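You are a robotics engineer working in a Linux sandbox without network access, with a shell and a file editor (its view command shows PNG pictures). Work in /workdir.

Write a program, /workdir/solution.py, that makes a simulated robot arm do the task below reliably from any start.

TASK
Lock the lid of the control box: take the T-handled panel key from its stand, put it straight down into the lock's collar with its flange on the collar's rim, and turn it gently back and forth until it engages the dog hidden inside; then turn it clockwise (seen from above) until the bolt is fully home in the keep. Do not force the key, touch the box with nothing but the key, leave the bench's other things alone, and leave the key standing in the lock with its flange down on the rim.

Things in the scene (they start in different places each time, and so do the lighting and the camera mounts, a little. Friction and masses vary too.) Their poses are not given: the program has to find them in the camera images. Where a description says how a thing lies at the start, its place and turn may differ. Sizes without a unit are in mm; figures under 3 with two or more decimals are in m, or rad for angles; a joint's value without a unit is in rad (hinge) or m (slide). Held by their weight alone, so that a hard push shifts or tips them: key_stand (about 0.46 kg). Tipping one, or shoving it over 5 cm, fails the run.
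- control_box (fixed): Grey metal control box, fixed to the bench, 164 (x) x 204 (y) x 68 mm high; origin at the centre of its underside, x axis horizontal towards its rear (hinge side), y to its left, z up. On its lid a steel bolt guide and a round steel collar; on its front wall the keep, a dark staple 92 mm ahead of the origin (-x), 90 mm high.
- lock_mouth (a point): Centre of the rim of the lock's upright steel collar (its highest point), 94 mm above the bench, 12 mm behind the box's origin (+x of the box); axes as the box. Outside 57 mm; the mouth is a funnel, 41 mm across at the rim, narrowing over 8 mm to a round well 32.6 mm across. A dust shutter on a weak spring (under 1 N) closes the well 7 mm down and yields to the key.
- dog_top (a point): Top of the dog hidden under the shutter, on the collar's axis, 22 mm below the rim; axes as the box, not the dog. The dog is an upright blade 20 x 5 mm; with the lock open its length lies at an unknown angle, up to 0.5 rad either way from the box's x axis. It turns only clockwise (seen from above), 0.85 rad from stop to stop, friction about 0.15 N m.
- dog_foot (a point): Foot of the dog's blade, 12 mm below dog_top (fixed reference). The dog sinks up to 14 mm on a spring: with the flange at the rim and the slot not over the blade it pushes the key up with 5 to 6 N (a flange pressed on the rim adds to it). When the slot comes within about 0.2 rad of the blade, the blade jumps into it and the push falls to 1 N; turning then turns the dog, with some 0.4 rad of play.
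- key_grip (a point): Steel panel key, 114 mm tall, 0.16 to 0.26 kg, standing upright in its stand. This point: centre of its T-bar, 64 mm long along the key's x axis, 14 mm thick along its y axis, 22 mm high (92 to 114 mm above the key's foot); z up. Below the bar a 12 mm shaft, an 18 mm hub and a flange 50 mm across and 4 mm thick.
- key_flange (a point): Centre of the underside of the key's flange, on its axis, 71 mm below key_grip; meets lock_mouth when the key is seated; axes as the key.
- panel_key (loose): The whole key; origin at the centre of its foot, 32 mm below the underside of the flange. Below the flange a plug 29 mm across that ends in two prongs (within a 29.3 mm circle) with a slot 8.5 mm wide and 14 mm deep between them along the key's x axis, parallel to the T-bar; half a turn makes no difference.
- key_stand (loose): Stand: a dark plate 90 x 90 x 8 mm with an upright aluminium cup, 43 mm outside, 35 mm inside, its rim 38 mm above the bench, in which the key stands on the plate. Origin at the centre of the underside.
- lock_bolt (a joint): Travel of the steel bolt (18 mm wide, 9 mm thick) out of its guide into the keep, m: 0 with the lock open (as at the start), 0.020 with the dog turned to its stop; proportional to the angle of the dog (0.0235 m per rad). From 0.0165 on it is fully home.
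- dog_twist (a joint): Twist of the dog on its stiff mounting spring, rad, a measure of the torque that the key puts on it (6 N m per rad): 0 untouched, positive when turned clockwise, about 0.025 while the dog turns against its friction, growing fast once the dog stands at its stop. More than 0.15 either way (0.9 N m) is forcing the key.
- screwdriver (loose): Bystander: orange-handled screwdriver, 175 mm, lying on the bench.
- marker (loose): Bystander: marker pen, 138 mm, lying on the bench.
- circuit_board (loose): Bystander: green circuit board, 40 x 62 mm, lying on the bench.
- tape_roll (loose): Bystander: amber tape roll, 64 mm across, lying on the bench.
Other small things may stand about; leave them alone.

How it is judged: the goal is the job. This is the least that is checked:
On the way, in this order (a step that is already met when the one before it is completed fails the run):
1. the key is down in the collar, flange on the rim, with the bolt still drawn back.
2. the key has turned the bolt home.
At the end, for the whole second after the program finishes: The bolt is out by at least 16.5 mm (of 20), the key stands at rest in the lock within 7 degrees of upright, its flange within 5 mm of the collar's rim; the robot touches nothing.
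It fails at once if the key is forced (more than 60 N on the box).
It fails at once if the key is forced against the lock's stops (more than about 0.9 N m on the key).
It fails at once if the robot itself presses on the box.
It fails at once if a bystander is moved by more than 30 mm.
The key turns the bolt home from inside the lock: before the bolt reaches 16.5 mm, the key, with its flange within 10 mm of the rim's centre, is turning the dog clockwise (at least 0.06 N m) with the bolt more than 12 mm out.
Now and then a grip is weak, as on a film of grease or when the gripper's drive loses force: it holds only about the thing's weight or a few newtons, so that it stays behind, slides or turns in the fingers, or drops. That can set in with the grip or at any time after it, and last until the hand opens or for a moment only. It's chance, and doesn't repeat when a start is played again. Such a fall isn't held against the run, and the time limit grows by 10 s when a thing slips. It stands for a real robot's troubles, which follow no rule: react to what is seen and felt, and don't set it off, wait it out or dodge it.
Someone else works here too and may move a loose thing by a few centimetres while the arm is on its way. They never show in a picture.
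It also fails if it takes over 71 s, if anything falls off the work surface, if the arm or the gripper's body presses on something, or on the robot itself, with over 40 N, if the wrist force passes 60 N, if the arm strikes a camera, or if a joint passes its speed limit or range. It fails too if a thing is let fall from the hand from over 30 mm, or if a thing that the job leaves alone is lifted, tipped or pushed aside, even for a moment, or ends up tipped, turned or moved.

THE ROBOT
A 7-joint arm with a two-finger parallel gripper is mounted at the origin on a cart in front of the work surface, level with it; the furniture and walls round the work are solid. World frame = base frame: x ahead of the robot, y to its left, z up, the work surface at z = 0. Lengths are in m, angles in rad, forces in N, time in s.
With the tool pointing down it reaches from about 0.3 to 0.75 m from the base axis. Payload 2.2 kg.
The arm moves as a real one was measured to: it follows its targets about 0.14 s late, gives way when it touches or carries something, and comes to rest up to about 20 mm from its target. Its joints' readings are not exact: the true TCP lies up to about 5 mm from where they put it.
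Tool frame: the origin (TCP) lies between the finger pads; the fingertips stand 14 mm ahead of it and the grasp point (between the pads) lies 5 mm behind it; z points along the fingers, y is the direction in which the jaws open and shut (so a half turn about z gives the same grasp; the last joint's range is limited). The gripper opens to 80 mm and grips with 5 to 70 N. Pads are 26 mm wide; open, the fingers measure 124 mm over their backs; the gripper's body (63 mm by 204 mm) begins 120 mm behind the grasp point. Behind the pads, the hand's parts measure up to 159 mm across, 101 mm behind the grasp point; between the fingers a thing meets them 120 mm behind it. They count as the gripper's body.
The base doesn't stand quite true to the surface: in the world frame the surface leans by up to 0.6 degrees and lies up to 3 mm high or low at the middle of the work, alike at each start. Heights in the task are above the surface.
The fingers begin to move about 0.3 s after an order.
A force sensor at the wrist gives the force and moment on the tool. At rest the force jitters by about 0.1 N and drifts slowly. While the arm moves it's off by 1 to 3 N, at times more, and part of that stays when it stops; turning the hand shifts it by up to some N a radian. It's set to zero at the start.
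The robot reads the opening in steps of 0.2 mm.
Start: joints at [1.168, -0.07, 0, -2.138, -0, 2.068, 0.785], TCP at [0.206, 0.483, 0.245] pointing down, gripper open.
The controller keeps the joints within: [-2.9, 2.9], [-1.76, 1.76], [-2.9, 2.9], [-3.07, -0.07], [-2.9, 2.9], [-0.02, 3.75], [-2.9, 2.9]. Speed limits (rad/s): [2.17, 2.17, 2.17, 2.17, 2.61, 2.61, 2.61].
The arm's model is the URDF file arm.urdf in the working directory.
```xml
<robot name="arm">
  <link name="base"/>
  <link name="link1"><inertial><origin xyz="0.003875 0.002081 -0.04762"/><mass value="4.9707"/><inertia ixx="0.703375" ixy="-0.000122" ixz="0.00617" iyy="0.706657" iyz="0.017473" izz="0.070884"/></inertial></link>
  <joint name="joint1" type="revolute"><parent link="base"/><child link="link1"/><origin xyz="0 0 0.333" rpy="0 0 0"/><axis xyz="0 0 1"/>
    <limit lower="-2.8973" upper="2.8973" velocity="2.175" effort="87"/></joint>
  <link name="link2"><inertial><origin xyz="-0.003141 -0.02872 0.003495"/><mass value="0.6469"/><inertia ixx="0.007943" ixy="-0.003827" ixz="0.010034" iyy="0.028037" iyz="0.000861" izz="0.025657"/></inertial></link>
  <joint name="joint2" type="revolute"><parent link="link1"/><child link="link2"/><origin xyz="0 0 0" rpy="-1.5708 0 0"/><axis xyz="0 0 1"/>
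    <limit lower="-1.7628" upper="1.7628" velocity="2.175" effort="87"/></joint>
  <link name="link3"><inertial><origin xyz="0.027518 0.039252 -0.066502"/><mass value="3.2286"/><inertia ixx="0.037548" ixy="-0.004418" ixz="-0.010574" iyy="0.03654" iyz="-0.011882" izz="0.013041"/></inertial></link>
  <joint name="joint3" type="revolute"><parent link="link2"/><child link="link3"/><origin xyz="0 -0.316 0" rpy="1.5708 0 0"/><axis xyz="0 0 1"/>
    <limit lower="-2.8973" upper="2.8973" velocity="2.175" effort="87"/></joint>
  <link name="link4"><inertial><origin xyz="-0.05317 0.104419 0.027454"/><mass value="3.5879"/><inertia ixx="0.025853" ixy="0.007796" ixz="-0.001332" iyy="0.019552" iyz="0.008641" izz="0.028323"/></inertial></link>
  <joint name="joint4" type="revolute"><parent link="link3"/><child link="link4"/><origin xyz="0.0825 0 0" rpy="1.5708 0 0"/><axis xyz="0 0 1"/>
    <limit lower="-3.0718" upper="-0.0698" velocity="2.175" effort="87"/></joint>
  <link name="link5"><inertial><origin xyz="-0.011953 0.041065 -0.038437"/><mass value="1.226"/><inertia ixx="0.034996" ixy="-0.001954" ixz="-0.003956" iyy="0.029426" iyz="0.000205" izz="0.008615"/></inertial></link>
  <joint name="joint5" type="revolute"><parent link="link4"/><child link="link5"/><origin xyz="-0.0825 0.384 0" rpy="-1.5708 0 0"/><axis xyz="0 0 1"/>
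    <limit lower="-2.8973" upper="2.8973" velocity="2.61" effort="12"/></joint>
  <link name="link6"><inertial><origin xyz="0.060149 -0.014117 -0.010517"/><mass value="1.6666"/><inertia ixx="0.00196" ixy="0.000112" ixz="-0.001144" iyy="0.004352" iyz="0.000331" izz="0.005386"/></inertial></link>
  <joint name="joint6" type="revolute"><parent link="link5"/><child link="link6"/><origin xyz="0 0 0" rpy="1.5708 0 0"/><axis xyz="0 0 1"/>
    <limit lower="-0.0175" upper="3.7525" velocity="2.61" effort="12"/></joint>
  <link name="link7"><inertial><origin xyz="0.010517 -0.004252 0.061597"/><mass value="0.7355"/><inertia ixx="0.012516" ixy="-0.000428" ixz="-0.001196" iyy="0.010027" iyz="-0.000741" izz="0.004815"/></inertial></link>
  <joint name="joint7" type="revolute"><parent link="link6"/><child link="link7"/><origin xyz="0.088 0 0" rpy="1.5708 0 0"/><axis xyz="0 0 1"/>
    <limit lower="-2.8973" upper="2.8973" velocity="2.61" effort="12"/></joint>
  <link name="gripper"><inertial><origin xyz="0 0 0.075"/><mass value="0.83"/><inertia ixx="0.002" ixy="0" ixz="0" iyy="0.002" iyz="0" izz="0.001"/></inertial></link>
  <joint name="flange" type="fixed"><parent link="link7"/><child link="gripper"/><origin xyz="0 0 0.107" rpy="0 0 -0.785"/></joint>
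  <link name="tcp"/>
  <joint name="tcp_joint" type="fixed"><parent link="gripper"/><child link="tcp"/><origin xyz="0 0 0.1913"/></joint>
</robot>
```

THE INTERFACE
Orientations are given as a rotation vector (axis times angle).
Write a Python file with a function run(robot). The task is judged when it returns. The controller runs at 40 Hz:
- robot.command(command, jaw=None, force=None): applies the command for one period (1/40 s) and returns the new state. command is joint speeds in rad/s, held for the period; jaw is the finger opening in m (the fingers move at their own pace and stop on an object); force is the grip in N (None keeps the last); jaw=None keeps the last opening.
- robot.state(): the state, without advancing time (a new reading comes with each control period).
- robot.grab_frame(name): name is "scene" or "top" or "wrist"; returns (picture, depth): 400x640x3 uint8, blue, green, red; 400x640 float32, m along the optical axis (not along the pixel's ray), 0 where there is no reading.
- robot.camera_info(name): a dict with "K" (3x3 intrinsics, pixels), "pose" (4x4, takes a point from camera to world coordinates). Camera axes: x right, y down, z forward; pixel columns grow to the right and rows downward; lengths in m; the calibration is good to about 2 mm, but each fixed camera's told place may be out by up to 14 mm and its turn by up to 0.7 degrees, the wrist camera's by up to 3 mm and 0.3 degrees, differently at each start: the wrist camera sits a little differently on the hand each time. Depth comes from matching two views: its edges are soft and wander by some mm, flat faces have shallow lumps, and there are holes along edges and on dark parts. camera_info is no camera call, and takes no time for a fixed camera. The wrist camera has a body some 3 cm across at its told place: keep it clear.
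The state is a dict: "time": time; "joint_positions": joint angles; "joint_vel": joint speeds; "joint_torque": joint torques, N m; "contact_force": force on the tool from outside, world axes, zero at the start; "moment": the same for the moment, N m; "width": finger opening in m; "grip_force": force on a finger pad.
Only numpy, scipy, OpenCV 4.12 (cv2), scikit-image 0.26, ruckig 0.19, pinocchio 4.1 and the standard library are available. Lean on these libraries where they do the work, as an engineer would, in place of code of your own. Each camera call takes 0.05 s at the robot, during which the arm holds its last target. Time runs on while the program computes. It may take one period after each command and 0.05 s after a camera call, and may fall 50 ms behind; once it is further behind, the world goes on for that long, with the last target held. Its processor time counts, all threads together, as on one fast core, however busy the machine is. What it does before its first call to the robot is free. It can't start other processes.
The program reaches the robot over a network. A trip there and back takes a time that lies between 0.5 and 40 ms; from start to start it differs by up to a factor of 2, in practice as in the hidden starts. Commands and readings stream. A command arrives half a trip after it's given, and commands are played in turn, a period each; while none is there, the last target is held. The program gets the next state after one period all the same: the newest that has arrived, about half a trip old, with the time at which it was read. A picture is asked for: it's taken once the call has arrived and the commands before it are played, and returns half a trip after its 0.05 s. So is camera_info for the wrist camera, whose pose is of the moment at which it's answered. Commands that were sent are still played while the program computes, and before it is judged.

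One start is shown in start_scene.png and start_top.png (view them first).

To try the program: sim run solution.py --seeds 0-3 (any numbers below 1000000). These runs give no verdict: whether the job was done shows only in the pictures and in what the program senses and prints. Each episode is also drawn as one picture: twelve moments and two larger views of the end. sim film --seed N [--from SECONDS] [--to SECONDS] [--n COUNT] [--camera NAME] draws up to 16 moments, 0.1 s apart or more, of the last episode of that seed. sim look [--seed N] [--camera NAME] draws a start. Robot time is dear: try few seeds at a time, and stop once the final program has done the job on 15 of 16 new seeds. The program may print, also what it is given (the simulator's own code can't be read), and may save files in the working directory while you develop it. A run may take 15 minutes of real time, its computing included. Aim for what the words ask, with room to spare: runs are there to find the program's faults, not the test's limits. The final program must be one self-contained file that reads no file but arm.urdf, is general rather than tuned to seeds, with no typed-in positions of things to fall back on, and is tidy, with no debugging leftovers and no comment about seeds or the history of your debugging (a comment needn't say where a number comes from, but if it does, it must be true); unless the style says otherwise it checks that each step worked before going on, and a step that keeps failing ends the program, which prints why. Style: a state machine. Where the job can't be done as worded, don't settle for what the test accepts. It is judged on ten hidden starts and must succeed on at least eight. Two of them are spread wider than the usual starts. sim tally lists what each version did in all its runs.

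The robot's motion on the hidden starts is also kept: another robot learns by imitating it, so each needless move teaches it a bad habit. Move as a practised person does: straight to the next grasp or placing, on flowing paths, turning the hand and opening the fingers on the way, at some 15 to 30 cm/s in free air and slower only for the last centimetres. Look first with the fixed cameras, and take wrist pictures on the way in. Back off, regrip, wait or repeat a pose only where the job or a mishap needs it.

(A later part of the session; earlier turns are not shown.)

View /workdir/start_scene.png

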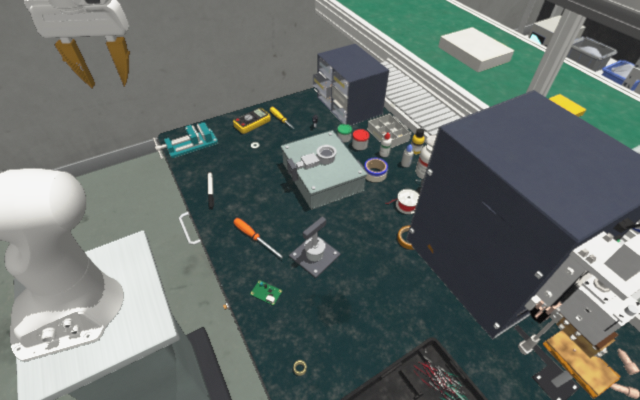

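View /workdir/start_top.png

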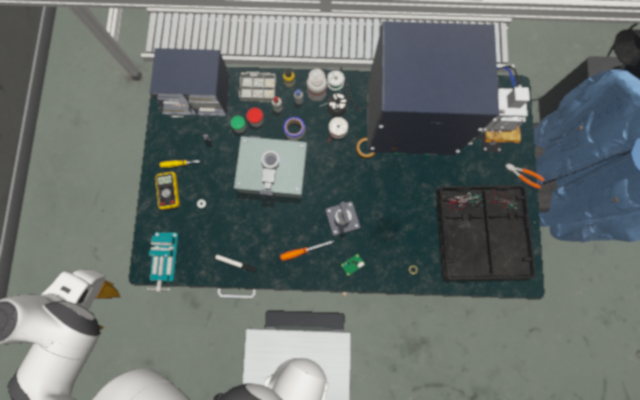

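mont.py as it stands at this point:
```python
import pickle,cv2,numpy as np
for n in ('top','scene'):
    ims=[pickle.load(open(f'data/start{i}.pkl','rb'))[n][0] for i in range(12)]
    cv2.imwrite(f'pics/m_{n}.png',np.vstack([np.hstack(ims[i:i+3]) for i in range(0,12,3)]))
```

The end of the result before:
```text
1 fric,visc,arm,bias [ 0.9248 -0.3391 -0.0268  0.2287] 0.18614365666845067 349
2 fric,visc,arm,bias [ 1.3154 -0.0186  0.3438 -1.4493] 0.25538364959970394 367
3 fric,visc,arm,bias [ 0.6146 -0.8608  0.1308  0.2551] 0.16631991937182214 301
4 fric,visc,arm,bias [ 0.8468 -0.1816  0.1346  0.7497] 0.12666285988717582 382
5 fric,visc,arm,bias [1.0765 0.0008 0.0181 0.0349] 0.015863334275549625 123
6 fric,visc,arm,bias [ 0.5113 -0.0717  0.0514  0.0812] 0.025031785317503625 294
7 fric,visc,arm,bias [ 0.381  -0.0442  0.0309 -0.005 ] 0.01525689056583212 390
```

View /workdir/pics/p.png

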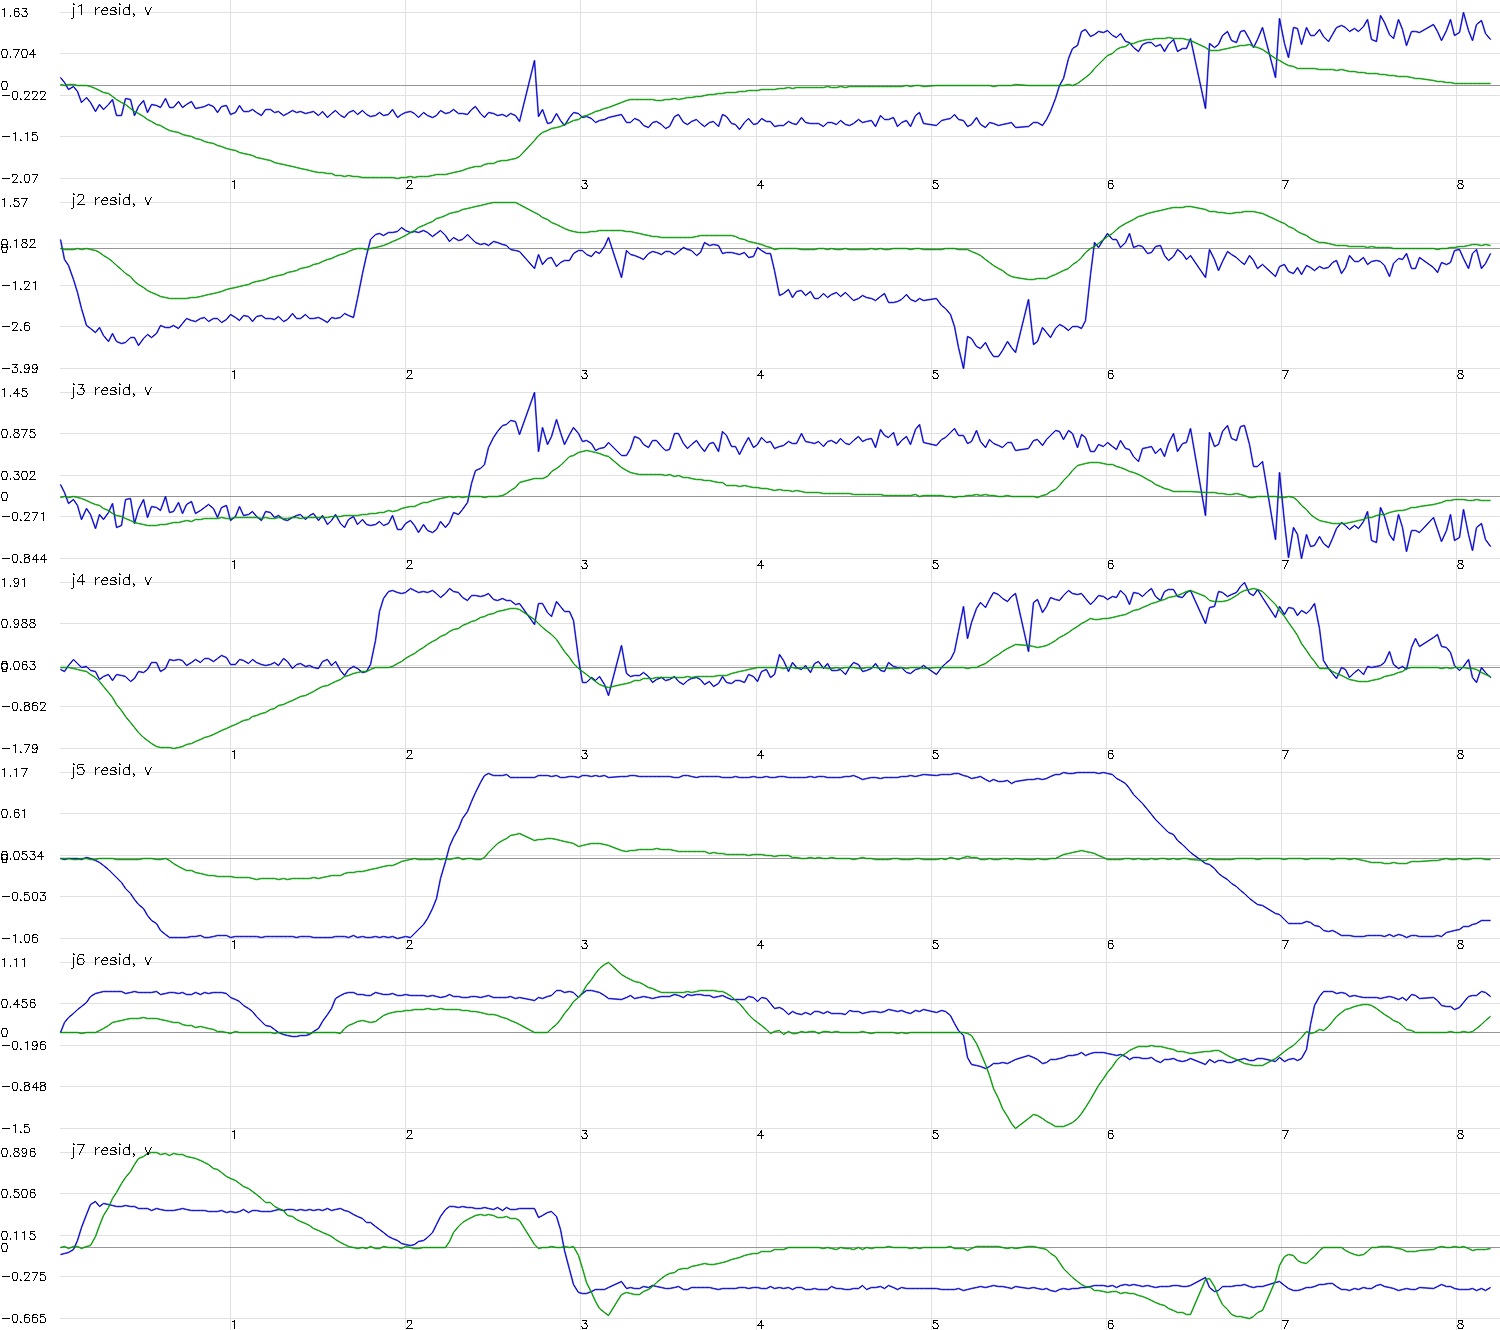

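```bash
cd /workdir; cat > solution.py <<'E'
"""Lock the control box: fetch the panel key, seat it in the collar, engage the dog, turn the bolt home.

A hand pose is (x, y, z, yaw, tilt): the grasp point, the heading of the tool's x axis and the
hand's lean about the jaw axis. A key frame has its origin at the centre of the T-bar.
"""
from collections import deque
from dataclasses import dataclass
from enum import Enum, auto
from itertools import product

import cv2
import numpy as np
import pinocchio as pin
import ruckig
from scipy import ndimage
from scipy.optimize import least_squares

DT = 0.025
UP = np.array([0.0, 0.0, 1.0, 0.0, 0.0])

# Sizes of the things, m. Distances along the key are from the centre of its T-bar.
BAR_LENGTH, BAR_THICKNESS, BAR_TOP = 0.064, 0.014, 0.011
FLANGE_DROP, FLANGE_RADIUS, PLUG_LENGTH = 0.071, 0.025, 0.032
BAR_IN_STAND = 0.111
LID_HEIGHT, RIM_HEIGHT, LOCK_OFFSET = 0.068, 0.094, 0.012
RIM_RADIUS, WELL_RADIUS, FUNNEL_DEPTH = 0.0245, 0.0163, 0.008
KEY_WEIGHT = 2.1

# Angles of the key from the box's x axis, rad, anticlockwise.
ENTRY_ANGLE, BACK_ANGLE, FORTH_ANGLE, LAST_ANGLE = 0.15, 0.42, -0.85, -1.72
DOG_TRAVEL = 0.85

FAST, NEAR = 0.28, 0.08           # m/s in free air and over the last centimetres
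GRIP_FORCE, FEEL_FORCE, SEAT_FORCE = 50.0, 4.0, 8.5
CLEARANCE = 0.018

# ---------------------------------------------------------------- the arm

MODEL = pin.buildModelFromUrdf("arm.urdf")
DATA = MODEL.createData()
TCP, WRIST = MODEL.getFrameId("tcp"), MODEL.getFrameId("gripper")
GRASP_POINT = np.array([0.0, 0.0, -0.005])
WILLINGNESS = np.array([1, 1, 0.002, 1, 1, 1, 1.0])    # the elbow's swivel is hardly used

# The arm acts like springs and dampers in its joints and at its wrist flange, with dry friction.
JOINT_SPRING = np.diag([40.0, 30, 50, 25, 35, 25, 10])
JOINT_DAMPER = np.diag([4.0, 6, 5, 5, 3, 2, 1])
WRIST_SPRING = np.diag([400.0, 400, 400, 15, 15, 15])
WRIST_DAMPER = np.diag([37.0, 37, 37, 2, 2, 2])
JOINT_FRICTION = np.array([0.9, 1.3, 0.6, 0.85, 1.05, 0.5, 0.38])
LAG = 0.1


def wrap(angle, period=2 * np.pi):
    return (angle + period / 2) % period - period / 2


def make_frame(position, rotation):
    frame = np.eye(4)
    frame[:3, :3], frame[:3, 3] = rotation, position
    return frame


def hand_frame(pose):
    return make_frame(pose[:3], pin.rpy.rpyToMatrix(np.pi, pose[4], pose[3]))


def hand_yaw(frame):
    return np.arctan2(frame[0, 1], -frame[1, 1])


def transform(frame, points):
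    return points @ frame[:3, :3].T + frame[:3, 3]


def forward(q):
    """The frame at the grasp point."""
    pin.framesForwardKinematics(MODEL, DATA, q)
    frame = DATA.oMf[TCP].homogeneous.copy()
    frame[:3, 3] += frame[:3, :3] @ GRASP_POINT
    return frame


def jacobian(q, frame_id=TCP):
    return pin.computeFrameJacobian(MODEL, DATA, q, frame_id, pin.LOCAL_WORLD_ALIGNED).copy()


def inverse(pose, q, rounds):
    goal = hand_frame(pose)
    for _ in range(rounds):
        now, jac = forward(q), jacobian(q)
        error = np.r_[goal[:3, 3] - now[:3, 3], pin.log3(goal[:3, :3] @ now[:3, :3].T)]
        weighted = jac * WILLINGNESS
        q = q + weighted.T @ np.linalg.solve(weighted @ jac.T + 1e-5 * np.eye(6), error)
    return q


def reachable(pose):
    bearing = np.arctan2(pose[1], pose[0])
    q = np.array([bearing, 0.2, 0.0, -2.1, 0.0, 2.3, bearing + 0.785 - pose[3]])
    for share in (0.0, 0.5, 1.0):
        q = inverse(np.r_[pose[:4], share * pose[4]], q, 3)
    return (np.abs(forward(q) - hand_frame(pose)).max() < 0.003 and q[3] < -0.7
            and np.all(q > MODEL.lowerPositionLimit + 0.1) and np.all(q < MODEL.upperPositionLimit - 0.1))


class Arm:
    """Moves the hand by overlapping jerk-limited strokes, making up for the arm's friction and sag."""

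    def __init__(self, robot):
        self.robot = robot
        self.state = robot.state()
        self.history = deque([self.state], maxlen=8)
        self.q_ref = self.q_due = self.q_sent = self.state["joint_positions"].copy()
        self.goal = np.r_[self.frame[:3, 3], hand_yaw(self.frame), 0.0]
        self.pose = self.goal.copy()
        self.strokes, self.clock = [], 0.0
        self.trim, self.assist = np.zeros(7), np.zeros(7)
        self.spring = JOINT_SPRING
        self.yielding = False           # in contact, position errors are left alone
        self.push = self.load = 0.0     # N: pressed down by the hand, carried by the hand
        self.jaw = 0.08

    @property
    def frame(self):
        return forward(self.state["joint_positions"])

    @property
    def yaw(self):
        return self.pose[3] + wrap(hand_yaw(self.frame) - self.pose[3])

    def recent(self, name, count):
        return np.mean([state[name] for state in list(self.history)[-count:]], axis=0)

    def vertical_stiffness(self):
        row = jacobian(self.q_ref)[2]
        return 1.0 / (row @ np.linalg.solve(self.spring, row))

    def start(self, goal, speed):
        """Add a stroke from the present goal to a new one; it blends with those under way."""
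        shift = goal - self.goal
        length, angle = max(np.linalg.norm(shift[:3]), 1e-6), max(np.abs(shift[3:]).max(), 1e-6)
        accel = min(0.8 / length, 4.0 / angle)
        job, profile = ruckig.InputParameter(1), ruckig.Trajectory(1)
        job.target_position, job.max_velocity = [1.0], [min(speed / length, 1.5 / angle)]
        job.max_acceleration, job.max_jerk = [accel], [6.0 * accel]
        ruckig.Ruckig(1).calculate(job, profile)
        self.strokes.append((self.clock, shift, profile))
        self.goal = self.goal + shift

    def remaining(self):
        left = self.goal - self.pose
        return np.linalg.norm(np.r_[left[:3], 0.1 * left[3:]])

    def run(self, until=0.0, watch=None):
        """Go on until the goal is no further than `until`, calling `watch` each period."""
        while self.strokes and self.remaining() > until:
            self.step()
            if watch:
                watch()

    def move(self, goal, speed, until=0.0, watch=None):
        self.start(goal, speed)
        self.run(until, watch)

    def wait(self, seconds):
        for _ in range(round(seconds / DT)):
            self.step()

    def step(self):
        self.clock += DT
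        self.strokes = [s for s in self.strokes if self.clock - s[0] < s[2].duration]
        self.pose = self.goal.copy()
        for begun, shift, profile in self.strokes:
            self.pose -= shift * (1.0 - profile.at_time(self.clock - begun)[0][0])
        q, q_before = self.state["joint_positions"], self.q_ref
        self.q_ref = inverse(self.pose, q_before, 2)

        jac = jacobian(q, WRIST)
        self.spring = JOINT_SPRING + jac.T @ WRIST_SPRING @ jac
        damper = JOINT_DAMPER + jac.T @ WRIST_DAMPER @ jac
        speed = (self.q_ref - self.q_due) / (LAG + DT)
        accel = ((self.q_ref - q_before) / DT - speed) / (LAG + DT)
        if not self.yielding:
            self.trim += 3.0 * DT * self.spring @ (self.q_due - q) / (1 + speed @ speed / 0.09)
            self.trim = np.clip(self.trim, -4.0, 4.0)
        assist = (0.75 * JOINT_FRICTION * np.tanh((self.q_ref - q) / 0.003)
                  + (damper - LAG * self.spring) @ speed + pin.crba(MODEL, DATA, q) @ accel
                  + self.load * jac[2])
        self.assist += 0.5 * (assist - self.assist)
        torque = self.trim + self.assist - self.push * jacobian(q)[2]
        command = (self.q_ref + np.linalg.solve(self.spring, torque) - self.q_sent) / DT
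        command /= max(1.0, np.abs(command).max() / 1.9)
        self.q_sent = self.q_sent + command * DT
        self.record(self.robot.command(command, jaw=self.jaw, force=GRIP_FORCE))

    def record(self, state):
        """Take in a reading; q_due is where the lagging arm should be by then."""
        elapsed = state["time"] - self.state["time"]
        self.q_due = self.q_ref + (self.q_due - self.q_ref) * np.exp(-elapsed / (LAG + DT))
        self.state = state
        if elapsed > 0:
            self.history.append(state)


# ---------------------------------------------------------------- seeing

def pixel_rays(intrinsics):
    rows, columns = np.mgrid[:400, :640]
    pixels = np.stack([columns, rows, np.ones_like(rows)], axis=-1)
    return (pixels @ np.linalg.inv(intrinsics).T).astype(np.float32)


def clusters(points, cell):
    """Split points into groups that hang together seen from above."""
    if len(points) == 0:
        return []
    index = np.floor(points[:, :2] / cell).astype(int)
    index -= index.min(axis=0)
    grid = np.zeros(index.max(axis=0) + 1, bool)
    grid[tuple(index.T)] = True
    labels, count = ndimage.label(grid, np.ones((3, 3)))
    labels = labels[tuple(index.T)]
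    return [points[labels == k] for k in range(1, count + 1)]


def near(points, centre, radius):
    return points[np.hypot(points[:, 0] - centre[0], points[:, 1] - centre[1]) < radius]


def between(points, low, high):
    return points[(points[:, 2] > low) & (points[:, 2] < high)]


def long_axis(points):
    """Heading of a group of points seen from above, and its spreads across and along."""
    variances, axes = np.linalg.eigh(np.cov(points[:, :2].T))
    return np.arctan2(axes[1, 1], axes[0, 1]), np.sqrt(np.abs(variances))


def fit_plane(points, tolerances):
    """Coefficients of z = a x + b y + c through most of the points."""
    design = np.c_[points[:, :2], np.ones(len(points))]
    plane = np.array([0.0, 0.0, np.median(points[:, 2])])
    for tolerance in tolerances:
        inside = np.abs(design @ plane - points[:, 2]) < tolerance
        plane = np.linalg.lstsq(design[inside], points[inside, 2], rcond=None)[0]
    return plane


def bench_cloud(robot, name):
    """What a fixed camera sees in front of the robot, with heights measured from the bench."""
    info, depth = robot.camera_info(name), robot.grab_frame(name)[1]
    points = transform(info["pose"], (pixel_rays(info["K"]) * depth[..., None])[depth > 0])
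    points = near(between(points[points[:, 0] > 0.27], -0.05, 0.6), (0, 0), 1.0)
    plane = fit_plane(between(near(points, (0, 0), 0.8), -0.04, 0.04)[::11], (0.012, 0.006, 0.003))
    points[:, 2] -= points[:, :2] @ plane[:2] + plane[2]
    return points[points[:, 2] > 0.006]


def find_box(points):
    """The lock's place and the box's heading as (x, y, yaw), or None."""
    for lid in clusters(between(points, LID_HEIGHT - 0.007, LID_HEIGHT + 0.007), 0.006):
        centre, sides, degrees = cv2.minAreaRect(lid[:, :2].astype(np.float32))
        if len(lid) < 800 or min(sides) < 0.15 or max(sides) > 0.25:
            continue
        yaw = np.radians(degrees)
        raised = between(near(points, centre, 0.1), LID_HEIGHT + 0.01, RIM_HEIGHT + 0.008)
        if len(raised) < 30:
            continue
        rear = centre - raised[:, :2].mean(axis=0)      # guide, bolt and keep lie towards the front
        yaw += np.pi / 2 * np.round((np.arctan2(rear[1], rear[0]) - yaw) / (np.pi / 2))
        return np.r_[centre + LOCK_OFFSET * np.array([np.cos(yaw), np.sin(yaw)]), wrap(yaw)]
    return None


def find_standing_key(points):
    """The T-bar of the key in its stand as (x, y, yaw), or None."""
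    top = BAR_IN_STAND + BAR_TOP
    band = between(near(points, (0, 0), 0.82), top - 0.022, top + 0.012)
    walls = between(points, top + 0.02, top + 0.1)
    for _, group in sorted((-len(g), k) for k, g in enumerate(clusters(band, 0.006))) and []:
        pass
    cell = lambda p: np.floor(p[:, 0] / 0.008) * 1000 + np.floor(p[:, 1] / 0.008)
    beside_walls = np.unique(cell(walls))[:, None] + [-1001, -1000, -999, -1, 0, 1, 999, 1000, 1001]
    best = None
    for bar in clusters(band[~np.isin(cell(band), beside_walls)], 0.005):
        if len(bar) < 20:
            continue
        yaw, (across, along) = long_axis(bar)
        if (across < 0.0075 and 0.009 < along < 0.025 and along > 2 * across
                and np.percentile(bar[:, 2], 90) < top + 0.005 and (best is None or len(bar) > best[0])):
            best = len(bar), np.r_[bar[:, :2].mean(axis=0), yaw]
    return best and best[1]


def thin_out(points, cell):
    """One point for each well-filled cube."""
    keys = np.floor(points / cell).astype(int) @ [1, 1000, 1000000]
    _, group, counts = np.unique(keys, return_inverse=True, return_counts=True)
    means = np.stack([np.bincount(group, column) for column in points.T], axis=1) / counts[:, None]
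    return means[counts >= 5]


@dataclass
class View:
    """A wrist picture. Its points, the fingers left out, are in the hand's frame."""
    picture: np.ndarray
    depth: np.ndarray
    points: np.ndarray
    hand: np.ndarray


class WristCamera:
    def __init__(self, robot, arm):
        self.robot, self.arm = robot, arm
        info = robot.camera_info("wrist")
        self.intrinsics = info["K"]
        self.mount = np.linalg.inv(arm.frame) @ info["pose"]
        self.rays = pixel_rays(info["K"]) @ self.mount[:3, :3].T.astype(np.float32)

    def look(self):
        before = self.arm.state
        picture, depth = self.robot.grab_frame("wrist")
        self.arm.record(self.robot.state())
        delay = np.clip((self.arm.state["time"] - before["time"] - 0.055) / 2, 0.0, 0.03)
        hand = forward(before["joint_positions"] + delay * before["joint_vel"])
        orange = cv2.inRange(cv2.cvtColor(picture, cv2.COLOR_BGR2HSV), (8, 120, 40), (30, 255, 255))
        usable = (depth > 0) & (cv2.dilate(orange, np.ones((3, 3), np.uint8)) == 0)
        return View(picture, depth, self.rays[usable] * depth[usable, None] + self.mount[:3, 3], hand)

    def fit_circle(self, view, frame, radius, reach, dark_inside):
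        """Slide a circle (in the xy plane of `frame`, given in the hand's frame) onto the picture's edges.

        Returns the centre in the hand's frame, or None if too little of the circle shows.
        """
        projection = self.intrinsics @ (np.linalg.inv(self.mount) @ frame)[:3]
        angles = np.linspace(0, 2 * np.pi, 72, endpoint=False)
        ring = radius * np.c_[np.cos(angles), np.sin(angles)]
        steps = np.linspace(-reach, reach, 2 * round(reach / 0.00025) + 1)
        shifts = np.stack(np.meshgrid(steps, steps), axis=-1).reshape(-1, 1, 2)
        image = (shifts + ring) @ projection[:, :2].T + projection[:, 3]
        pixels = (image[..., :2] / image[..., 2:]).astype(np.float32)
        middle = len(shifts) // 2
        seen = cv2.remap(view.depth, pixels[middle:middle + 1], None, cv2.INTER_NEAREST,
                         borderValue=0.01)[0]
        shown = (seen == 0) | (seen > image[middle, :, 2] - 0.02)
        if shown.mean() < 0.4:
            return None
        outward = pixels[middle] - pixels[middle].mean(axis=0)
        outward /= np.linalg.norm(outward, axis=1, keepdims=True)
        grey = np.log(cv2.cvtColor(view.picture, cv2.COLOR_BGR2GRAY).astype(np.float32) + 20)
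        grey = cv2.GaussianBlur(grey, (0, 0), 0.7)
        du, dv = (cv2.remap(cv2.Sobel(grey, -1, *order), pixels, None, cv2.INTER_LINEAR)
                  for order in ((1, 0), (0, 1)))
        radial = du * outward[:, 0] + dv * outward[:, 1]
        edge = (radial if dark_inside else np.abs(radial)) - np.abs(du * outward[:, 1] - dv * outward[:, 0])
        score = np.sqrt(np.maximum(edge[:, shown], 0)).mean(axis=1)
        shift = shifts[score.argmax(), 0]
        print("   circle", radius, shown.mean().round(2), score.max().round(2), np.median(score).round(2), shift * 1e3)
        if score.max() < 0.5 or np.abs(shift).max() >= reach:
            return None
        return transform(frame, np.r_[shift, 0.0])

    def find_bar(self, view, guess, radius, height):
        """The frame of the key whose bar lies near the frame `guess`, both in the hand's frame.

        Returns (frame, whether the whole bar shows), or None.
        """
        points = view.points[np.abs(view.points[:, 2] - guess[2, 3]) < 0.09]
        points = between(near(transform(np.linalg.inv(guess), points), (0, 0), radius),
                         BAR_TOP - height, BAR_TOP + height)
        for bar in sorted(clusters(points, 0.002), key=len, reverse=True):
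            if len(bar) < 150:
                break
            plane = fit_plane(bar, (0.01, 0.004, 0.002))
            top = bar[np.abs(bar[:, :2] @ plane[:2] + plane[2] - bar[:, 2]) < 0.0025]
            yaw, (across, along) = long_axis(top)
            if across > 0.0065 or along > 0.023 or along < 1.3 * across or len(top) < 0.5 * len(bar):
                continue
            yaw = wrap(yaw, np.pi)
            slope = plane[:2] @ [np.cos(yaw), np.sin(yaw)]
            axes = pin.rpy.rpyToMatrix(0.0, -np.arctan(slope), yaw)
            low, high = np.percentile(top @ axes, (0.7, 99.3), axis=0)
            centre = np.r_[(low + high)[:2] / 2, np.median(top @ axes[:, 2]) - BAR_TOP]
            # Of the bar's two ends, the one turned away from the camera reads short.
            camera = transform(np.linalg.inv(guess), self.mount[:3, 3]) @ axes - centre
            centre[0] -= np.clip(0.003 * camera[0] / camera[2], -0.0013, 0.0013)
            return guess @ make_frame(axes @ centre, axes), high[0] - low[0] > BAR_LENGTH - 0.008
        return None

    def find_rim(self, view, guess):
        """The centre of the collar's rim from depth, within a few centimetres of `guess`, or None."""
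        points = between(near(transform(view.hand, view.points[::2]), guess, 0.065), 0.05, RIM_HEIGHT + 0.012)
        if len(points) < 1000:
            return None
        rim = points[points[:, 2] > np.percentile(points[:, 2], 30) + RIM_HEIGHT - LID_HEIGHT - 0.003]
        if len(rim) < 150:
            return None
        fit = least_squares(lambda c: np.hypot(*(rim[:, :2] - c).T) - RIM_RADIUS,
                            np.median(rim[:, :2], axis=0), loss="soft_l1", f_scale=0.003)
        on_ring = np.abs(fit.fun) < 0.005
        return np.r_[fit.x, np.median(rim[on_ring, 2])] if on_ring.mean() > 0.75 else None

    def find_well(self, view, guess):
        """The centre of the rim from the dark edge of the well, within millimetres of `guess`, or None."""
        sink = np.array([0.0, 0.0, FUNNEL_DEPTH])
        frame = np.linalg.inv(view.hand) @ make_frame(guess - sink, np.eye(3))
        centre = self.fit_circle(view, frame, WELL_RADIUS, 0.005, dark_inside=True)
        return None if centre is None else transform(view.hand, centre) + sink


# ---------------------------------------------------------------- planning

def hand_blocks(jaw):
    """Lower and upper corners of blocks that hold the fingers, body, camera and wrist."""
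    tips, backs = jaw / 2 + 0.012, jaw / 2 + 0.022
    return np.array([[[-0.013, -tips, -0.030], [0.013, tips, 0.019]],
                     [[-0.018, -backs, -0.101], [0.018, backs, -0.030]],
                     [[-0.032, -0.080, -0.120], [0.032, 0.080, -0.101]],
                     [[-0.032, -0.102, -0.190], [0.032, 0.102, -0.120]],
                     [[0.000, -0.022, -0.190], [0.088, 0.022, -0.148]],
                     [[-0.048, -0.048, -0.360], [0.085, 0.048, -0.186]]])


def clearance(poses, obstacles, jaw):
    blocks, least = hand_blocks(jaw)[:, :, None], 1.0
    for pose in poses:
        frame = hand_frame(pose)
        points = near(obstacles, transform(frame, np.array([0, 0, -0.13])), 0.2)
        points = (points - frame[:3, 3]) @ frame[:3, :3]
        outside = np.maximum(np.maximum(blocks[:, 0] - points, points - blocks[:, 1]), 0.0)
        least = min(least, np.sqrt((outside ** 2).sum(axis=-1).min(initial=1.0)))
    return least


def route(start, end, obstacles, jaw):
    """The corners, none or one, of the way between two poses that keeps clear of obstacles and the base."""
    def radially(pose, distance):
        return np.r_[pose[:2] * (1 + distance / np.hypot(*pose[:2])), pose[2:]]

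    def room(corners):
        path = np.vstack([np.linspace(a, b, 12) for a, b in zip([start, *corners], [*corners, end])])
        return min(clearance(path, obstacles, jaw), np.hypot(path[:, 0], path[:, 1]).min() - 0.28)

    options = [[], [radially((start + end) / 2, 0.07)]]
    options += [[radially(pose, -pull)] for pull in (0.06, 0.12) for pose in (start, end)]
    wanted = min(CLEARANCE, clearance([start, end], obstacles, jaw) - 0.002)
    return next((corners for corners in options if room(corners) >= wanted), None) or (
        [] if room([]) >= wanted else max(options, key=room))


def backed_off(pose, distance):
    return np.r_[pose[:3] - distance * hand_frame(pose)[:3, 2], pose[3:]]


@dataclass
class Grasp:
    pose: np.ndarray
    by_ends: bool       # jaws on the bar's ends rather than on its sides
    lock_yaw: float     # the hand's yaw when the key lies along the box's x axis

    @property
    def opening(self):
        return 0.08 if self.by_ends else 0.045

    @property
    def width(self):
        return BAR_LENGTH if self.by_ends else BAR_THICKNESS


# ---------------------------------------------------------------- the job

class Step(Enum):
    SURVEY = auto()
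    APPROACH = auto()
    GRIP = auto()
    CARRY = auto()
    INSERT = auto()
    SEARCH = auto()
    TURN = auto()
    RELEASE = auto()
    RECOVER = auto()
    DONE = auto()


class Mishap(Exception):
    """A step did not work; `then` is the step that deals with it."""

    def __init__(self, reason, then=Step.RECOVER):
        super().__init__(reason)
        self.then = then


class Job:
    def __init__(self, robot):
        self.robot = robot
        self.arm = Arm(robot)
        self.camera = WristCamera(robot, self.arm)
        self.obstacles = None
        self.lock = self.box_yaw = None     # centre of the rim, heading of the box
        self.key = None                     # the key's frame in the world while it is not held
        self.held = None                    # the key's frame in the hand's frame while it is
        self.grasp = self.closed_width = None
        self.engaged = self.home = False
        self.turned = 0.0                   # how far the dog has been felt to turn
        self.axis = self.level = self.sink = self.spin = self.force_zero = self.torque_zero = None

    def run(self):
        step, failures = Step.SURVEY, dict.fromkeys(Step, 0)
        while step is not Step.DONE:
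            print(f"{self.arm.state['time']:5.1f} s  {step.name}")
            try:
                step = getattr(self, step.name.lower())()
            except Mishap as mishap:
                print(f"{self.arm.state['time']:5.1f} s  {step.name} failed: {mishap}")
                failures[step] += 1
                if failures[step] > 3:
                    print(f"Giving up: {step.name} keeps failing ({mishap}).")
                    return
                step = mishap.then
        print("The bolt is home and the key stands in the lock.")

    # ---- helpers

    @property
    def key_in_lock(self):
        return np.hypot(*(self.key[:2, 3] - self.lock[:2])) < 0.015

    def choose_grasp(self):
        """The handiest grasp that clears the furniture and lets the wrist turn the key all the way."""
        arm, key_yaw = self.arm, np.arctan2(self.key[1, 0], self.key[0, 0])
        angle = wrap(key_yaw - self.box_yaw + 0.6, np.pi) - 0.6
        options = []
        for quarter, tilt in product(range(-4, 5), (0, 0.15, -0.15, 0.28, -0.28, 0.4, -0.4, 0.52, -0.52)):
            pose = np.r_[self.key[:3, 3], key_yaw + quarter * np.pi / 2, tilt]
            if abs(0.785 + np.arctan2(pose[1], pose[0]) - pose[3]) > 3.0:
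                continue
            for half_turns in (0,) if self.key_in_lock else (-1, 0, 1):
                grasp = Grasp(pose, quarter % 2 == 1, pose[3] - angle + half_turns * np.pi)
                swing = 0.0 if self.key_in_lock else abs(grasp.lock_yaw + ENTRY_ANGLE - pose[3])
                cost = 0.3 * abs(pose[3] - arm.goal[3]) + 0.4 * swing + 5 * abs(tilt) + 1.5 * grasp.by_ends
                options.append((cost, grasp))
        seat = self.lock + [0, 0, FLANGE_DROP]
        tight = []
        for _, grasp in sorted(options, key=lambda option: option[0]):
            sweep = [np.r_[seat, grasp.lock_yaw + a, grasp.pose[4]] for a in np.linspace(LAST_ANGLE, BACK_ANGLE, 6)]
            poses = [grasp.pose, backed_off(grasp.pose, 0.09), grasp.pose + 0.12 * UP]
            room = clearance(poses, self.obstacles, grasp.opening)
            if room > 0.005 and all(map(reachable, [sweep[0], sweep[-1], sweep[2], grasp.pose, poses[2]])):
                room = min(room, clearance(sweep, self.obstacles, grasp.opening))
                if room >= CLEARANCE:
                    return grasp
                tight.append((room, grasp))
        room, grasp = max(tight, key=lambda option: option[0], default=(0.0, None))
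        if room < 0.005:
            raise Mishap("no grasp keeps the hand clear of the furniture")
        return grasp

    def look_at_key(self, radius=0.09, height=0.015):
        """Update the standing key's frame from a wrist picture; returns whether its whole bar showed."""
        view = self.camera.look()
        found = self.camera.find_bar(view, np.linalg.inv(view.hand) @ self.key, radius, height)
        if found is None:
            return False
        bar = view.hand @ found[0]
        self.key = make_frame(bar[:3, 3], pin.rpy.rpyToMatrix(0, 0, np.arctan2(bar[1, 0], bar[0, 0])))
        print("   key", self.key[:3, 3].round(4), np.arctan2(bar[1, 0], bar[0, 0]).round(3), found[1])
        return found[1]

    def look_at_held_key(self, view):
        """Update the key's frame in the hand; raises if it has slipped."""
        found = self.camera.find_bar(view, self.held, 0.05, 0.012)
        if found is None:
            raise Mishap("the key is no longer between the pads")
        held = found[0]
        flange = held @ make_frame([0, 0, -FLANGE_DROP], np.eye(3))
        centre = self.camera.fit_circle(view, flange, FLANGE_RADIUS, 0.003, dark_inside=False)
        if centre is not None:
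            held[:3, 3] += centre - flange[:3, 3]
        print("   held", (held[:3, 3] * 1e3).round(1), held[:3, 2].round(3), held[:3, 0].round(3), found[1])
        moved = np.linalg.norm(held[:3, 3] - self.held[:3, 3])
        self.held = held
        if moved > 0.008:
            raise Mishap("the key slides in the fingers")

    def watch_grip(self):
        if abs(self.arm.state["width"] - self.closed_width) > 0.0015:
            raise Mishap("the fingers have lost their hold on the key")

    def holding(self, flange, yaw):
        """The hand pose with this yaw that holds the key upright with its flange at a point."""
        pose = np.r_[0.0, 0.0, 0.0, yaw, np.arctan2(-self.held[0, 2], -self.held[2, 2])]
        pose[:3] = flange - transform(hand_frame(pose) @ self.held, np.array([0, 0, -FLANGE_DROP]))
        return pose

    def flange(self):
        return transform(self.arm.frame @ self.held, np.array([0, 0, -FLANGE_DROP]))

    def gap(self):
        return self.flange()[2] - self.lock[2]

    def angle(self):
        return self.arm.yaw - self.grasp.lock_yaw

    def pressure(self):
        return self.arm.recent("contact_force", 2)[2] - self.force_zero

    def torque(self):
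        """The key's resistance to turning clockwise, taken about a line that side forces on it meet."""
        line = transform(self.arm.frame, np.array([0, 0, -0.186])) - (self.flange() - [0, 0, 0.015])
        return self.arm.recent("moment", 2) @ line / line[2] - self.torque_zero

    def begin_contact(self):
        arm = self.arm
        flange = transform(hand_frame(arm.goal) @ self.held, np.array([0, 0, -FLANGE_DROP]))
        self.axis, self.level = flange[:2], flange[2]
        self.sink = self.spin = self.torque_zero = 0.0
        self.force_zero = arm.recent("contact_force", 8)[2]
        self.torque_zero = self.torque()
        arm.yielding = True

    def press(self, force, spin=0.0, sway=(0.0, 0.0)):
        """One period of pressing the key down with a force while turning it at a rate.

        `level` sinks until the force is felt. As much of that as the key cannot follow, `sink`,
        is asked for as a pure push, so that pressing does not tilt the hand.
        """
        arm = self.arm
        self.level -= DT * np.clip(0.011 * (force - self.pressure()), -0.04, 0.04)
        self.sink += 0.15 * (arm.frame[2, 3] - forward(arm.q_due)[2, 3])
        self.spin += np.clip(spin - self.spin, -5.0 * DT, 5.0 * DT)
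        arm.goal = self.holding(np.r_[self.axis + sway, self.level + self.sink], arm.goal[3] + self.spin * DT)
        arm.push = self.sink * arm.vertical_stiffness()
        arm.step()
        self.watch_grip()
        if self.gap() < -0.005:
            raise Mishap("the fingers slide down the key")

    def end_contact(self):
        """Take the push off and open the fingers."""
        arm = self.arm
        arm.jaw = self.grasp.opening
        for share in np.linspace(0.2, 1.0, 14):
            arm.push, arm.load = arm.push * (1 - share), arm.load * (1 - share ** 4)
            arm.step()
        for _ in range(40):
            if arm.state["width"] > self.grasp.width + 0.006:
                break
            arm.step()
        arm.yielding = False
        if self.held is not None:
            key = arm.frame @ self.held
            self.key = make_frame(key[:3, 3], pin.rpy.rpyToMatrix(0, 0, np.arctan2(key[1, 0], key[0, 0])))
            self.held = None

    # ---- steps

    def survey(self):
        """Find the box, the key and the obstacles with the fixed cameras."""
        clouds = [bench_cloud(self.robot, name) for name in ("scene", "top")]
        sights = [(cloud, box) for cloud in clouds if (box := find_box(cloud)) is not None]
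        if not sights:
            raise Mishap("the control box is not to be seen", Step.SURVEY)
        place = np.mean([box[:2] for _, box in sights], axis=0)
        self.lock = np.r_[place, RIM_HEIGHT]
        self.box_yaw = np.angle(sum(np.exp(1j * box[2]) for _, box in sights))
        for cloud, box in sights:
            cloud[:, :2] += place - box[:2]
        key = next((key for cloud in clouds if (key := find_standing_key(cloud)) is not None), None)
        if key is None:
            raise Mishap("the key is not to be seen", Step.SURVEY)
        self.key = make_frame(np.r_[key[:2], BAR_IN_STAND], pin.rpy.rpyToMatrix(0, 0, key[2]))
        points = between(np.vstack(clouds), 0.135, 0.6)
        self.obstacles = thin_out(points[np.hypot(*(points[:, :2] - self.arm.goal[:2]).T) > 0.25], 0.012)
        self.arm.record(self.robot.state())
        print("   survey", self.lock.round(3), self.box_yaw.round(3), key.round(3), len(self.obstacles))
        return Step.APPROACH

    def approach(self):
        """Bring the open fingers round the bar, correcting the aim from wrist pictures on the way."""
        arm = self.arm
        self.grasp = self.choose_grasp()
        print("   grasp", self.grasp)
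        height = 0.045 if self.key_in_lock else 0.09
        for corner in route(arm.goal, backed_off(self.grasp.pose, height), self.obstacles, 0.08):
            print("   corner", corner)
            arm.move(corner, FAST, until=0.06)
        arm.move(backed_off(self.grasp.pose, height), FAST, until=0.025)
        for _ in range(6):
            aimed = self.key
            whole = self.look_at_key()
            shift = self.key[:3, 3] - aimed[:3, 3]
            twist = wrap(np.arctan2(self.key[1, 0], self.key[0, 0]) - np.arctan2(aimed[1, 0], aimed[0, 0]), np.pi)
            self.grasp.pose = self.grasp.pose + np.r_[shift, twist, 0.0]
            self.grasp.lock_yaw += twist * self.key_in_lock
            if clearance([self.grasp.pose], self.obstacles, self.grasp.opening) < 0.6 * CLEARANCE and whole:
                self.grasp = self.choose_grasp()
                arm.move(backed_off(self.grasp.pose, height), 0.15, until=0.005)
            elif not whole:
                arm.move(backed_off(self.grasp.pose, height), 0.15)
            elif height > 0.05 or np.linalg.norm(shift) > 0.007 or abs(twist) > 0.15:
                height, arm.jaw = 0.045, self.grasp.opening
                arm.move(backed_off(self.grasp.pose, height), 0.15, until=0.008)
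            else:
                arm.jaw = self.grasp.opening
                arm.move(self.grasp.pose, NEAR, until=0.004 if self.grasp.by_ends else 0.018)
                return Step.GRIP
        raise Mishap("the key's bar is not where it was expected")

    def grip(self):
        arm = self.arm
        arm.jaw = 0.0
        for _ in range(60):
            arm.step()
            widths = [state["width"] for state in list(arm.history)[-4:]]
            if arm.state["grip_force"] > 0.5 * GRIP_FORCE and np.ptp(widths) < 0.0005:
                break
        else:
            raise Mishap("the grip is weak")
        self.closed_width = arm.state["width"]
        if abs(self.closed_width - self.grasp.width) > 0.004:
            raise Mishap(f"the fingers closed to {1000 * self.closed_width:.0f} mm")
        self.held = np.linalg.inv(arm.frame) @ self.key
        if self.key_in_lock:
            self.begin_contact()
            return Step.INSERT
        return Step.CARRY

    def carry(self):
        """Lift the key out and bring it over the collar, measuring both on the way."""
        arm, watch = self.arm, self.watch_grip
        hover = np.array([0.0, 0.0, PLUG_LENGTH + 0.028])
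        yaw = self.grasp.lock_yaw + ENTRY_ANGLE
        lifted = arm.goal + (self.holding(self.lock + hover, yaw)[2] - arm.goal[2]) * UP
        corners = route(lifted, self.holding(self.lock + hover, yaw), self.obstacles, self.closed_width)
        arm.load = KEY_WEIGHT
        arm.move(lifted, 0.2, until=0.055, watch=watch)
        for corner in corners:
            print("   corner", corner)
            arm.move(corner, 0.2, until=0.04, watch=watch)
        arm.move(self.holding(self.lock + hover, yaw), FAST, until=0.1, watch=watch)

        view = self.camera.look()
        self.look_at_held_key(view)
        rim = self.camera.find_rim(view, self.lock)
        print("   rim", rim)
        if rim is None:
            raise Mishap("the collar is not to be seen")
        arm.step()
        well = self.camera.find_well(view, rim)
        self.lock = rim if well is None else well
        print("   well", well)
        arm.move(self.holding(self.lock + hover, yaw), FAST, until=0.02, watch=watch)

        view = self.camera.look()
        self.look_at_held_key(view)
        well = self.camera.find_well(view, self.lock)
        print("   well", well)
        self.lock = self.lock if well is None else well
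        arm.move(self.holding(self.lock + [0, 0, PLUG_LENGTH + 0.003], yaw), 0.05, until=0.004, watch=watch)
        self.begin_contact()
        return Step.INSERT

    def insert(self):
        """Lower the key until its flange is on the rim; if it stands on the well's lip, feel round for the well."""
        arm, stuck = self.arm, 0.0
        for _ in range(round(7.0 / DT)):
            in_well = self.gap() < PLUG_LENGTH - FUNNEL_DEPTH - 0.004
            if in_well:
                self.axis = self.axis + 0.08 * (self.flange()[:2] - self.axis)
                stuck = max(0.0, stuck - 0.3)
            elif stuck or (self.sink > 0.003 and self.pressure() > FEEL_FORCE - 1.0):
                stuck += DT
            phase = 2 * np.pi * 1.3 * stuck
            sway = min(0.02 * stuck, 0.003 + 0.003 * stuck, 0.01) * np.array([np.cos(phase), np.sin(phase)])
            self.press(SEAT_FORCE if in_well else FEEL_FORCE, sway=sway * (not in_well))
            if self.gap() < 0.0025 and self.pressure() > SEAT_FORCE - 1.5:
                print("   seated", self.gap().round(4), (self.flange() - self.lock).round(4))
                return Step.TURN if self.engaged else Step.SEARCH
        raise Mishap(f"the flange stays {1000 * self.gap():.0f} mm above the rim")

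    def search(self):
        """Turn the key gently back and forth until the dog resists."""
        for direction, limit in ((1, BACK_ANGLE), (-1, FORTH_ANGLE)) * 2:
            while direction * (limit - self.arm.goal[3] + self.grasp.lock_yaw) > 0.02:
                self.press(SEAT_FORCE, 0.5 * direction)
                if -direction * self.torque() > (0.2 if direction > 0 else 0.14):
                    print("   engaged", direction, self.angle())
                    self.engaged = True
                    return Step.TURN
        raise Mishap("the key does not find the dog")

    def turn(self):
        """Turn the key clockwise until the dog stands at its stop."""
        start = self.angle()
        while self.angle() > LAST_ANGLE:
            travel = start - self.angle()
            self.press(SEAT_FORCE, -0.55 if travel < 0.6 else -0.3)
            if self.torque() > 0.4:
                print("   stop", self.angle(), travel)
                self.home = True
                return Step.RELEASE
        raise Mishap("no stop")

    def release(self):
        """Ease the key off the stop, let go, rise, and see that it stays seated."""
        arm = self.arm
        for spin in [0.6] * 13 + [0.0] * 4:
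            self.press(SEAT_FORCE - 3.0, spin)
        self.end_contact()
        arm.move(backed_off(arm.goal, 0.08), 0.2, until=0.015)
        seen = self.look_at_key(radius=0.05)
        arm.run()
        gap = self.key[2, 3] - FLANGE_DROP - self.lock[2]
        print("   final gap", gap)
        return Step.DONE

    def recover(self):
        raise Mishap("todo")


def run(robot):
    Job(robot).run()
E
python3 - <<'E'
s=open('/workdir/solution.py').read()
s=s.replace("""    for _, group in sorted((-len(g), k) for k, g in enumerate(clusters(band, 0.006))) and []:
        pass
""","")
open('/workdir/solution.py','w').write(s)
E
cat > off.py <<'E'
import pickle,time,numpy as np,solution as S
class R:
    def __init__(s,d):s.d=d
    def state(s):return s.d['s']
    def camera_info(s,n):return s.d[n][2]
    def grab_frame(s,n):return s.d[n][:2]
for i in range(12):
    r=R(pickle.load(open(f'data/start{i}.pkl','rb')));t=time.process_time();j=S.Job(r);j.survey();t1=time.process_time()
    print([S.find_standing_key(S.bench_cloud(r,n)) for n in('scene','top')],[S.find_box(S.bench_cloud(r,n))[2].round(3) for n in('scene','top')]);t2=time.process_time()
    g=j.choose_grasp();c=S.route(j.arm.goal,S.backed_off(g.pose,.09),j.obstacles,.08);t3=time.process_time()
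    print(i,g.pose.round(2),g.by_ends,round(g.lock_yaw,2),c,'clear %.3f'%S.clearance([g.pose],j.obstacles,g.opening),'t %.2f %.2f'%(t1-t,t3-t2))
E
OMP_NUM_THREADS=1 OPENBLAS_NUM_THREADS=1 python3 off.py
```

```text
   survey [0.629 0.043 0.094] 0.058 [ 0.445 -0.16   2.543] 1884
[array([ 0.44086894, -0.16206083,  2.54346641]), array([ 0.45215135, -0.15419517,  2.47414792])] [np.float64(0.057), np.float64(0.059)]
0 [ 0.45 -0.16  0.11  2.54  0.  ] False 3.2 [] clear 1.000 t 0.12 0.00
   survey [0.53  0.103 0.094] 0.514 [ 0.48  -0.314 -2.884] 1876
[array([ 0.48621203, -0.32371631, -2.88412496]), array([ 0.47671979, -0.30032055, -2.92214515])] [np.float64(0.507), np.float64(0.521)]
1 [ 0.48 -0.31  0.11  0.26  0.  ] False 0.51 [] clear 1.000 t 0.11 0.01
   survey [0.526 0.182 0.094] -0.035 [ 0.502 -0.134 -2.754] 2197
[array([ 0.49397181, -0.13204182, -2.75390837]), array([ 0.50693731, -0.13539987, -2.82905569])] [np.float64(-0.017), np.float64(-0.054)]
2 [ 0.5  -0.13  0.11  0.39  0.15] False -0.04 [] clear 1.000 t 0.08 0.01
   survey [ 0.621 -0.047  0.094] 0.039 [ 0.658 -0.284 -2.461] 1873
[array([ 0.65844285, -0.27799561, -2.46071047]), array([ 0.6619322 , -0.29564952, -2.6559335 ])] [np.float64(0.02), np.float64(0.057)]
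3 [ 0.66 -0.28  0.11  0.68 -0.52] False 3.18 [] clear 0.022 t 0.07 0.12
   survey [0.604 0.103 0.094] -1.026 [ 0.665 -0.213  2.663] 2194
[array([ 0.67230735, -0.2088652 ,  2.66422246]), array([ 0.67724869, -0.2085984 ,  2.72222756])] [np.float64(-0.258), np.float64(-1.793)]
4 [ 0.66 -0.21  0.11  2.66  0.28] False 2.12 [] clear 0.025 t 0.07 0.11
   survey [0.612 0.037 0.094] -0.22 [ 0.619 -0.293 -2.822] 1850
[array([ 0.62020657, -0.28989297, -2.82170726]), array([ 0.61298815, -0.29869186, -2.87716851])] [np.float64(-0.23), np.float64(-0.211)]
5 [ 0.62 -0.29  0.11  0.32 -0.15] False 2.92 [] clear 0.031 t 0.07 0.01
   survey [0.593 0.076 0.094] -0.396 [ 0.412 -0.102 -2.989] 2121
[array([ 0.41042994, -0.10182776, -2.9894331 ]), array([ 0.4075551 , -0.09852483,  3.07624564])] [np.float64(-0.39), np.float64(-0.402)]
6 [ 0.41 -0.1   0.11  3.29  0.  ] False 2.75 [] clear 1.000 t 0.08 0.01
   survey [0.625 0.169 0.094] -0.19 [ 0.567 -0.267 -2.815] 1929
[array([ 0.56439202, -0.26475784, -2.81466065]), array([ 0.5800275 , -0.2686876 , -2.97575133])] [np.float64(-0.209), np.float64(-0.17)]
7 [ 0.57 -0.27  0.11  0.33  0.  ] False 2.95 [] clear 0.053 t 0.07 0.01
   survey [0.463 0.095 0.094] 0.029 [ 0.397 -0.297  1.748] 1819
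[array([ 0.40121752, -0.29593891,  1.74766175]), array([ 0.39124645, -0.2915406 ,  1.61138126])] [np.float64(0.015), np.float64(0.043)]
8 [ 0.4  -0.3   0.11  1.75  0.  ] False 0.03 [] clear 1.000 t 0.07 0.00
   survey [0.583 0.108 0.094] -0.408 [ 0.473 -0.076 -2.399] 2040
[array([ 0.47404083, -0.07839084, -2.39918204]), array([ 0.46725816, -0.08116325, -2.42386636])] [np.float64(-0.385), np.float64(-0.43)]
9 [ 0.47 -0.08  0.11  0.74  0.  ] False 2.73 [] clear 1.000 t 0.08 0.00
   survey [0.63  0.18  0.094] 0.007 [ 0.532 -0.145  0.825] 2191
[array([ 0.51950946, -0.14568875,  0.82495985]), array([ 0.54112149, -0.14259979,  0.8059004 ])] [np.float64(0.011), np.float64(0.003)]
10 [ 0.53 -0.15  0.11  0.82  0.  ] False 0.01 [] clear 0.088 t 0.08 0.00
   survey [0.505 0.123 0.094] -0.434 [ 0.51  -0.231 -2.709] 2140
[array([ 0.51028309, -0.23432466, -2.70902276]), array([ 0.50769818, -0.22383119, -2.94956737])] [np.float64(-0.422), np.float64(-0.446)]
11 [ 0.51 -0.23  0.11  0.43  0.  ] False 2.71 [] clear 0.097 t 0.08 0.01
```

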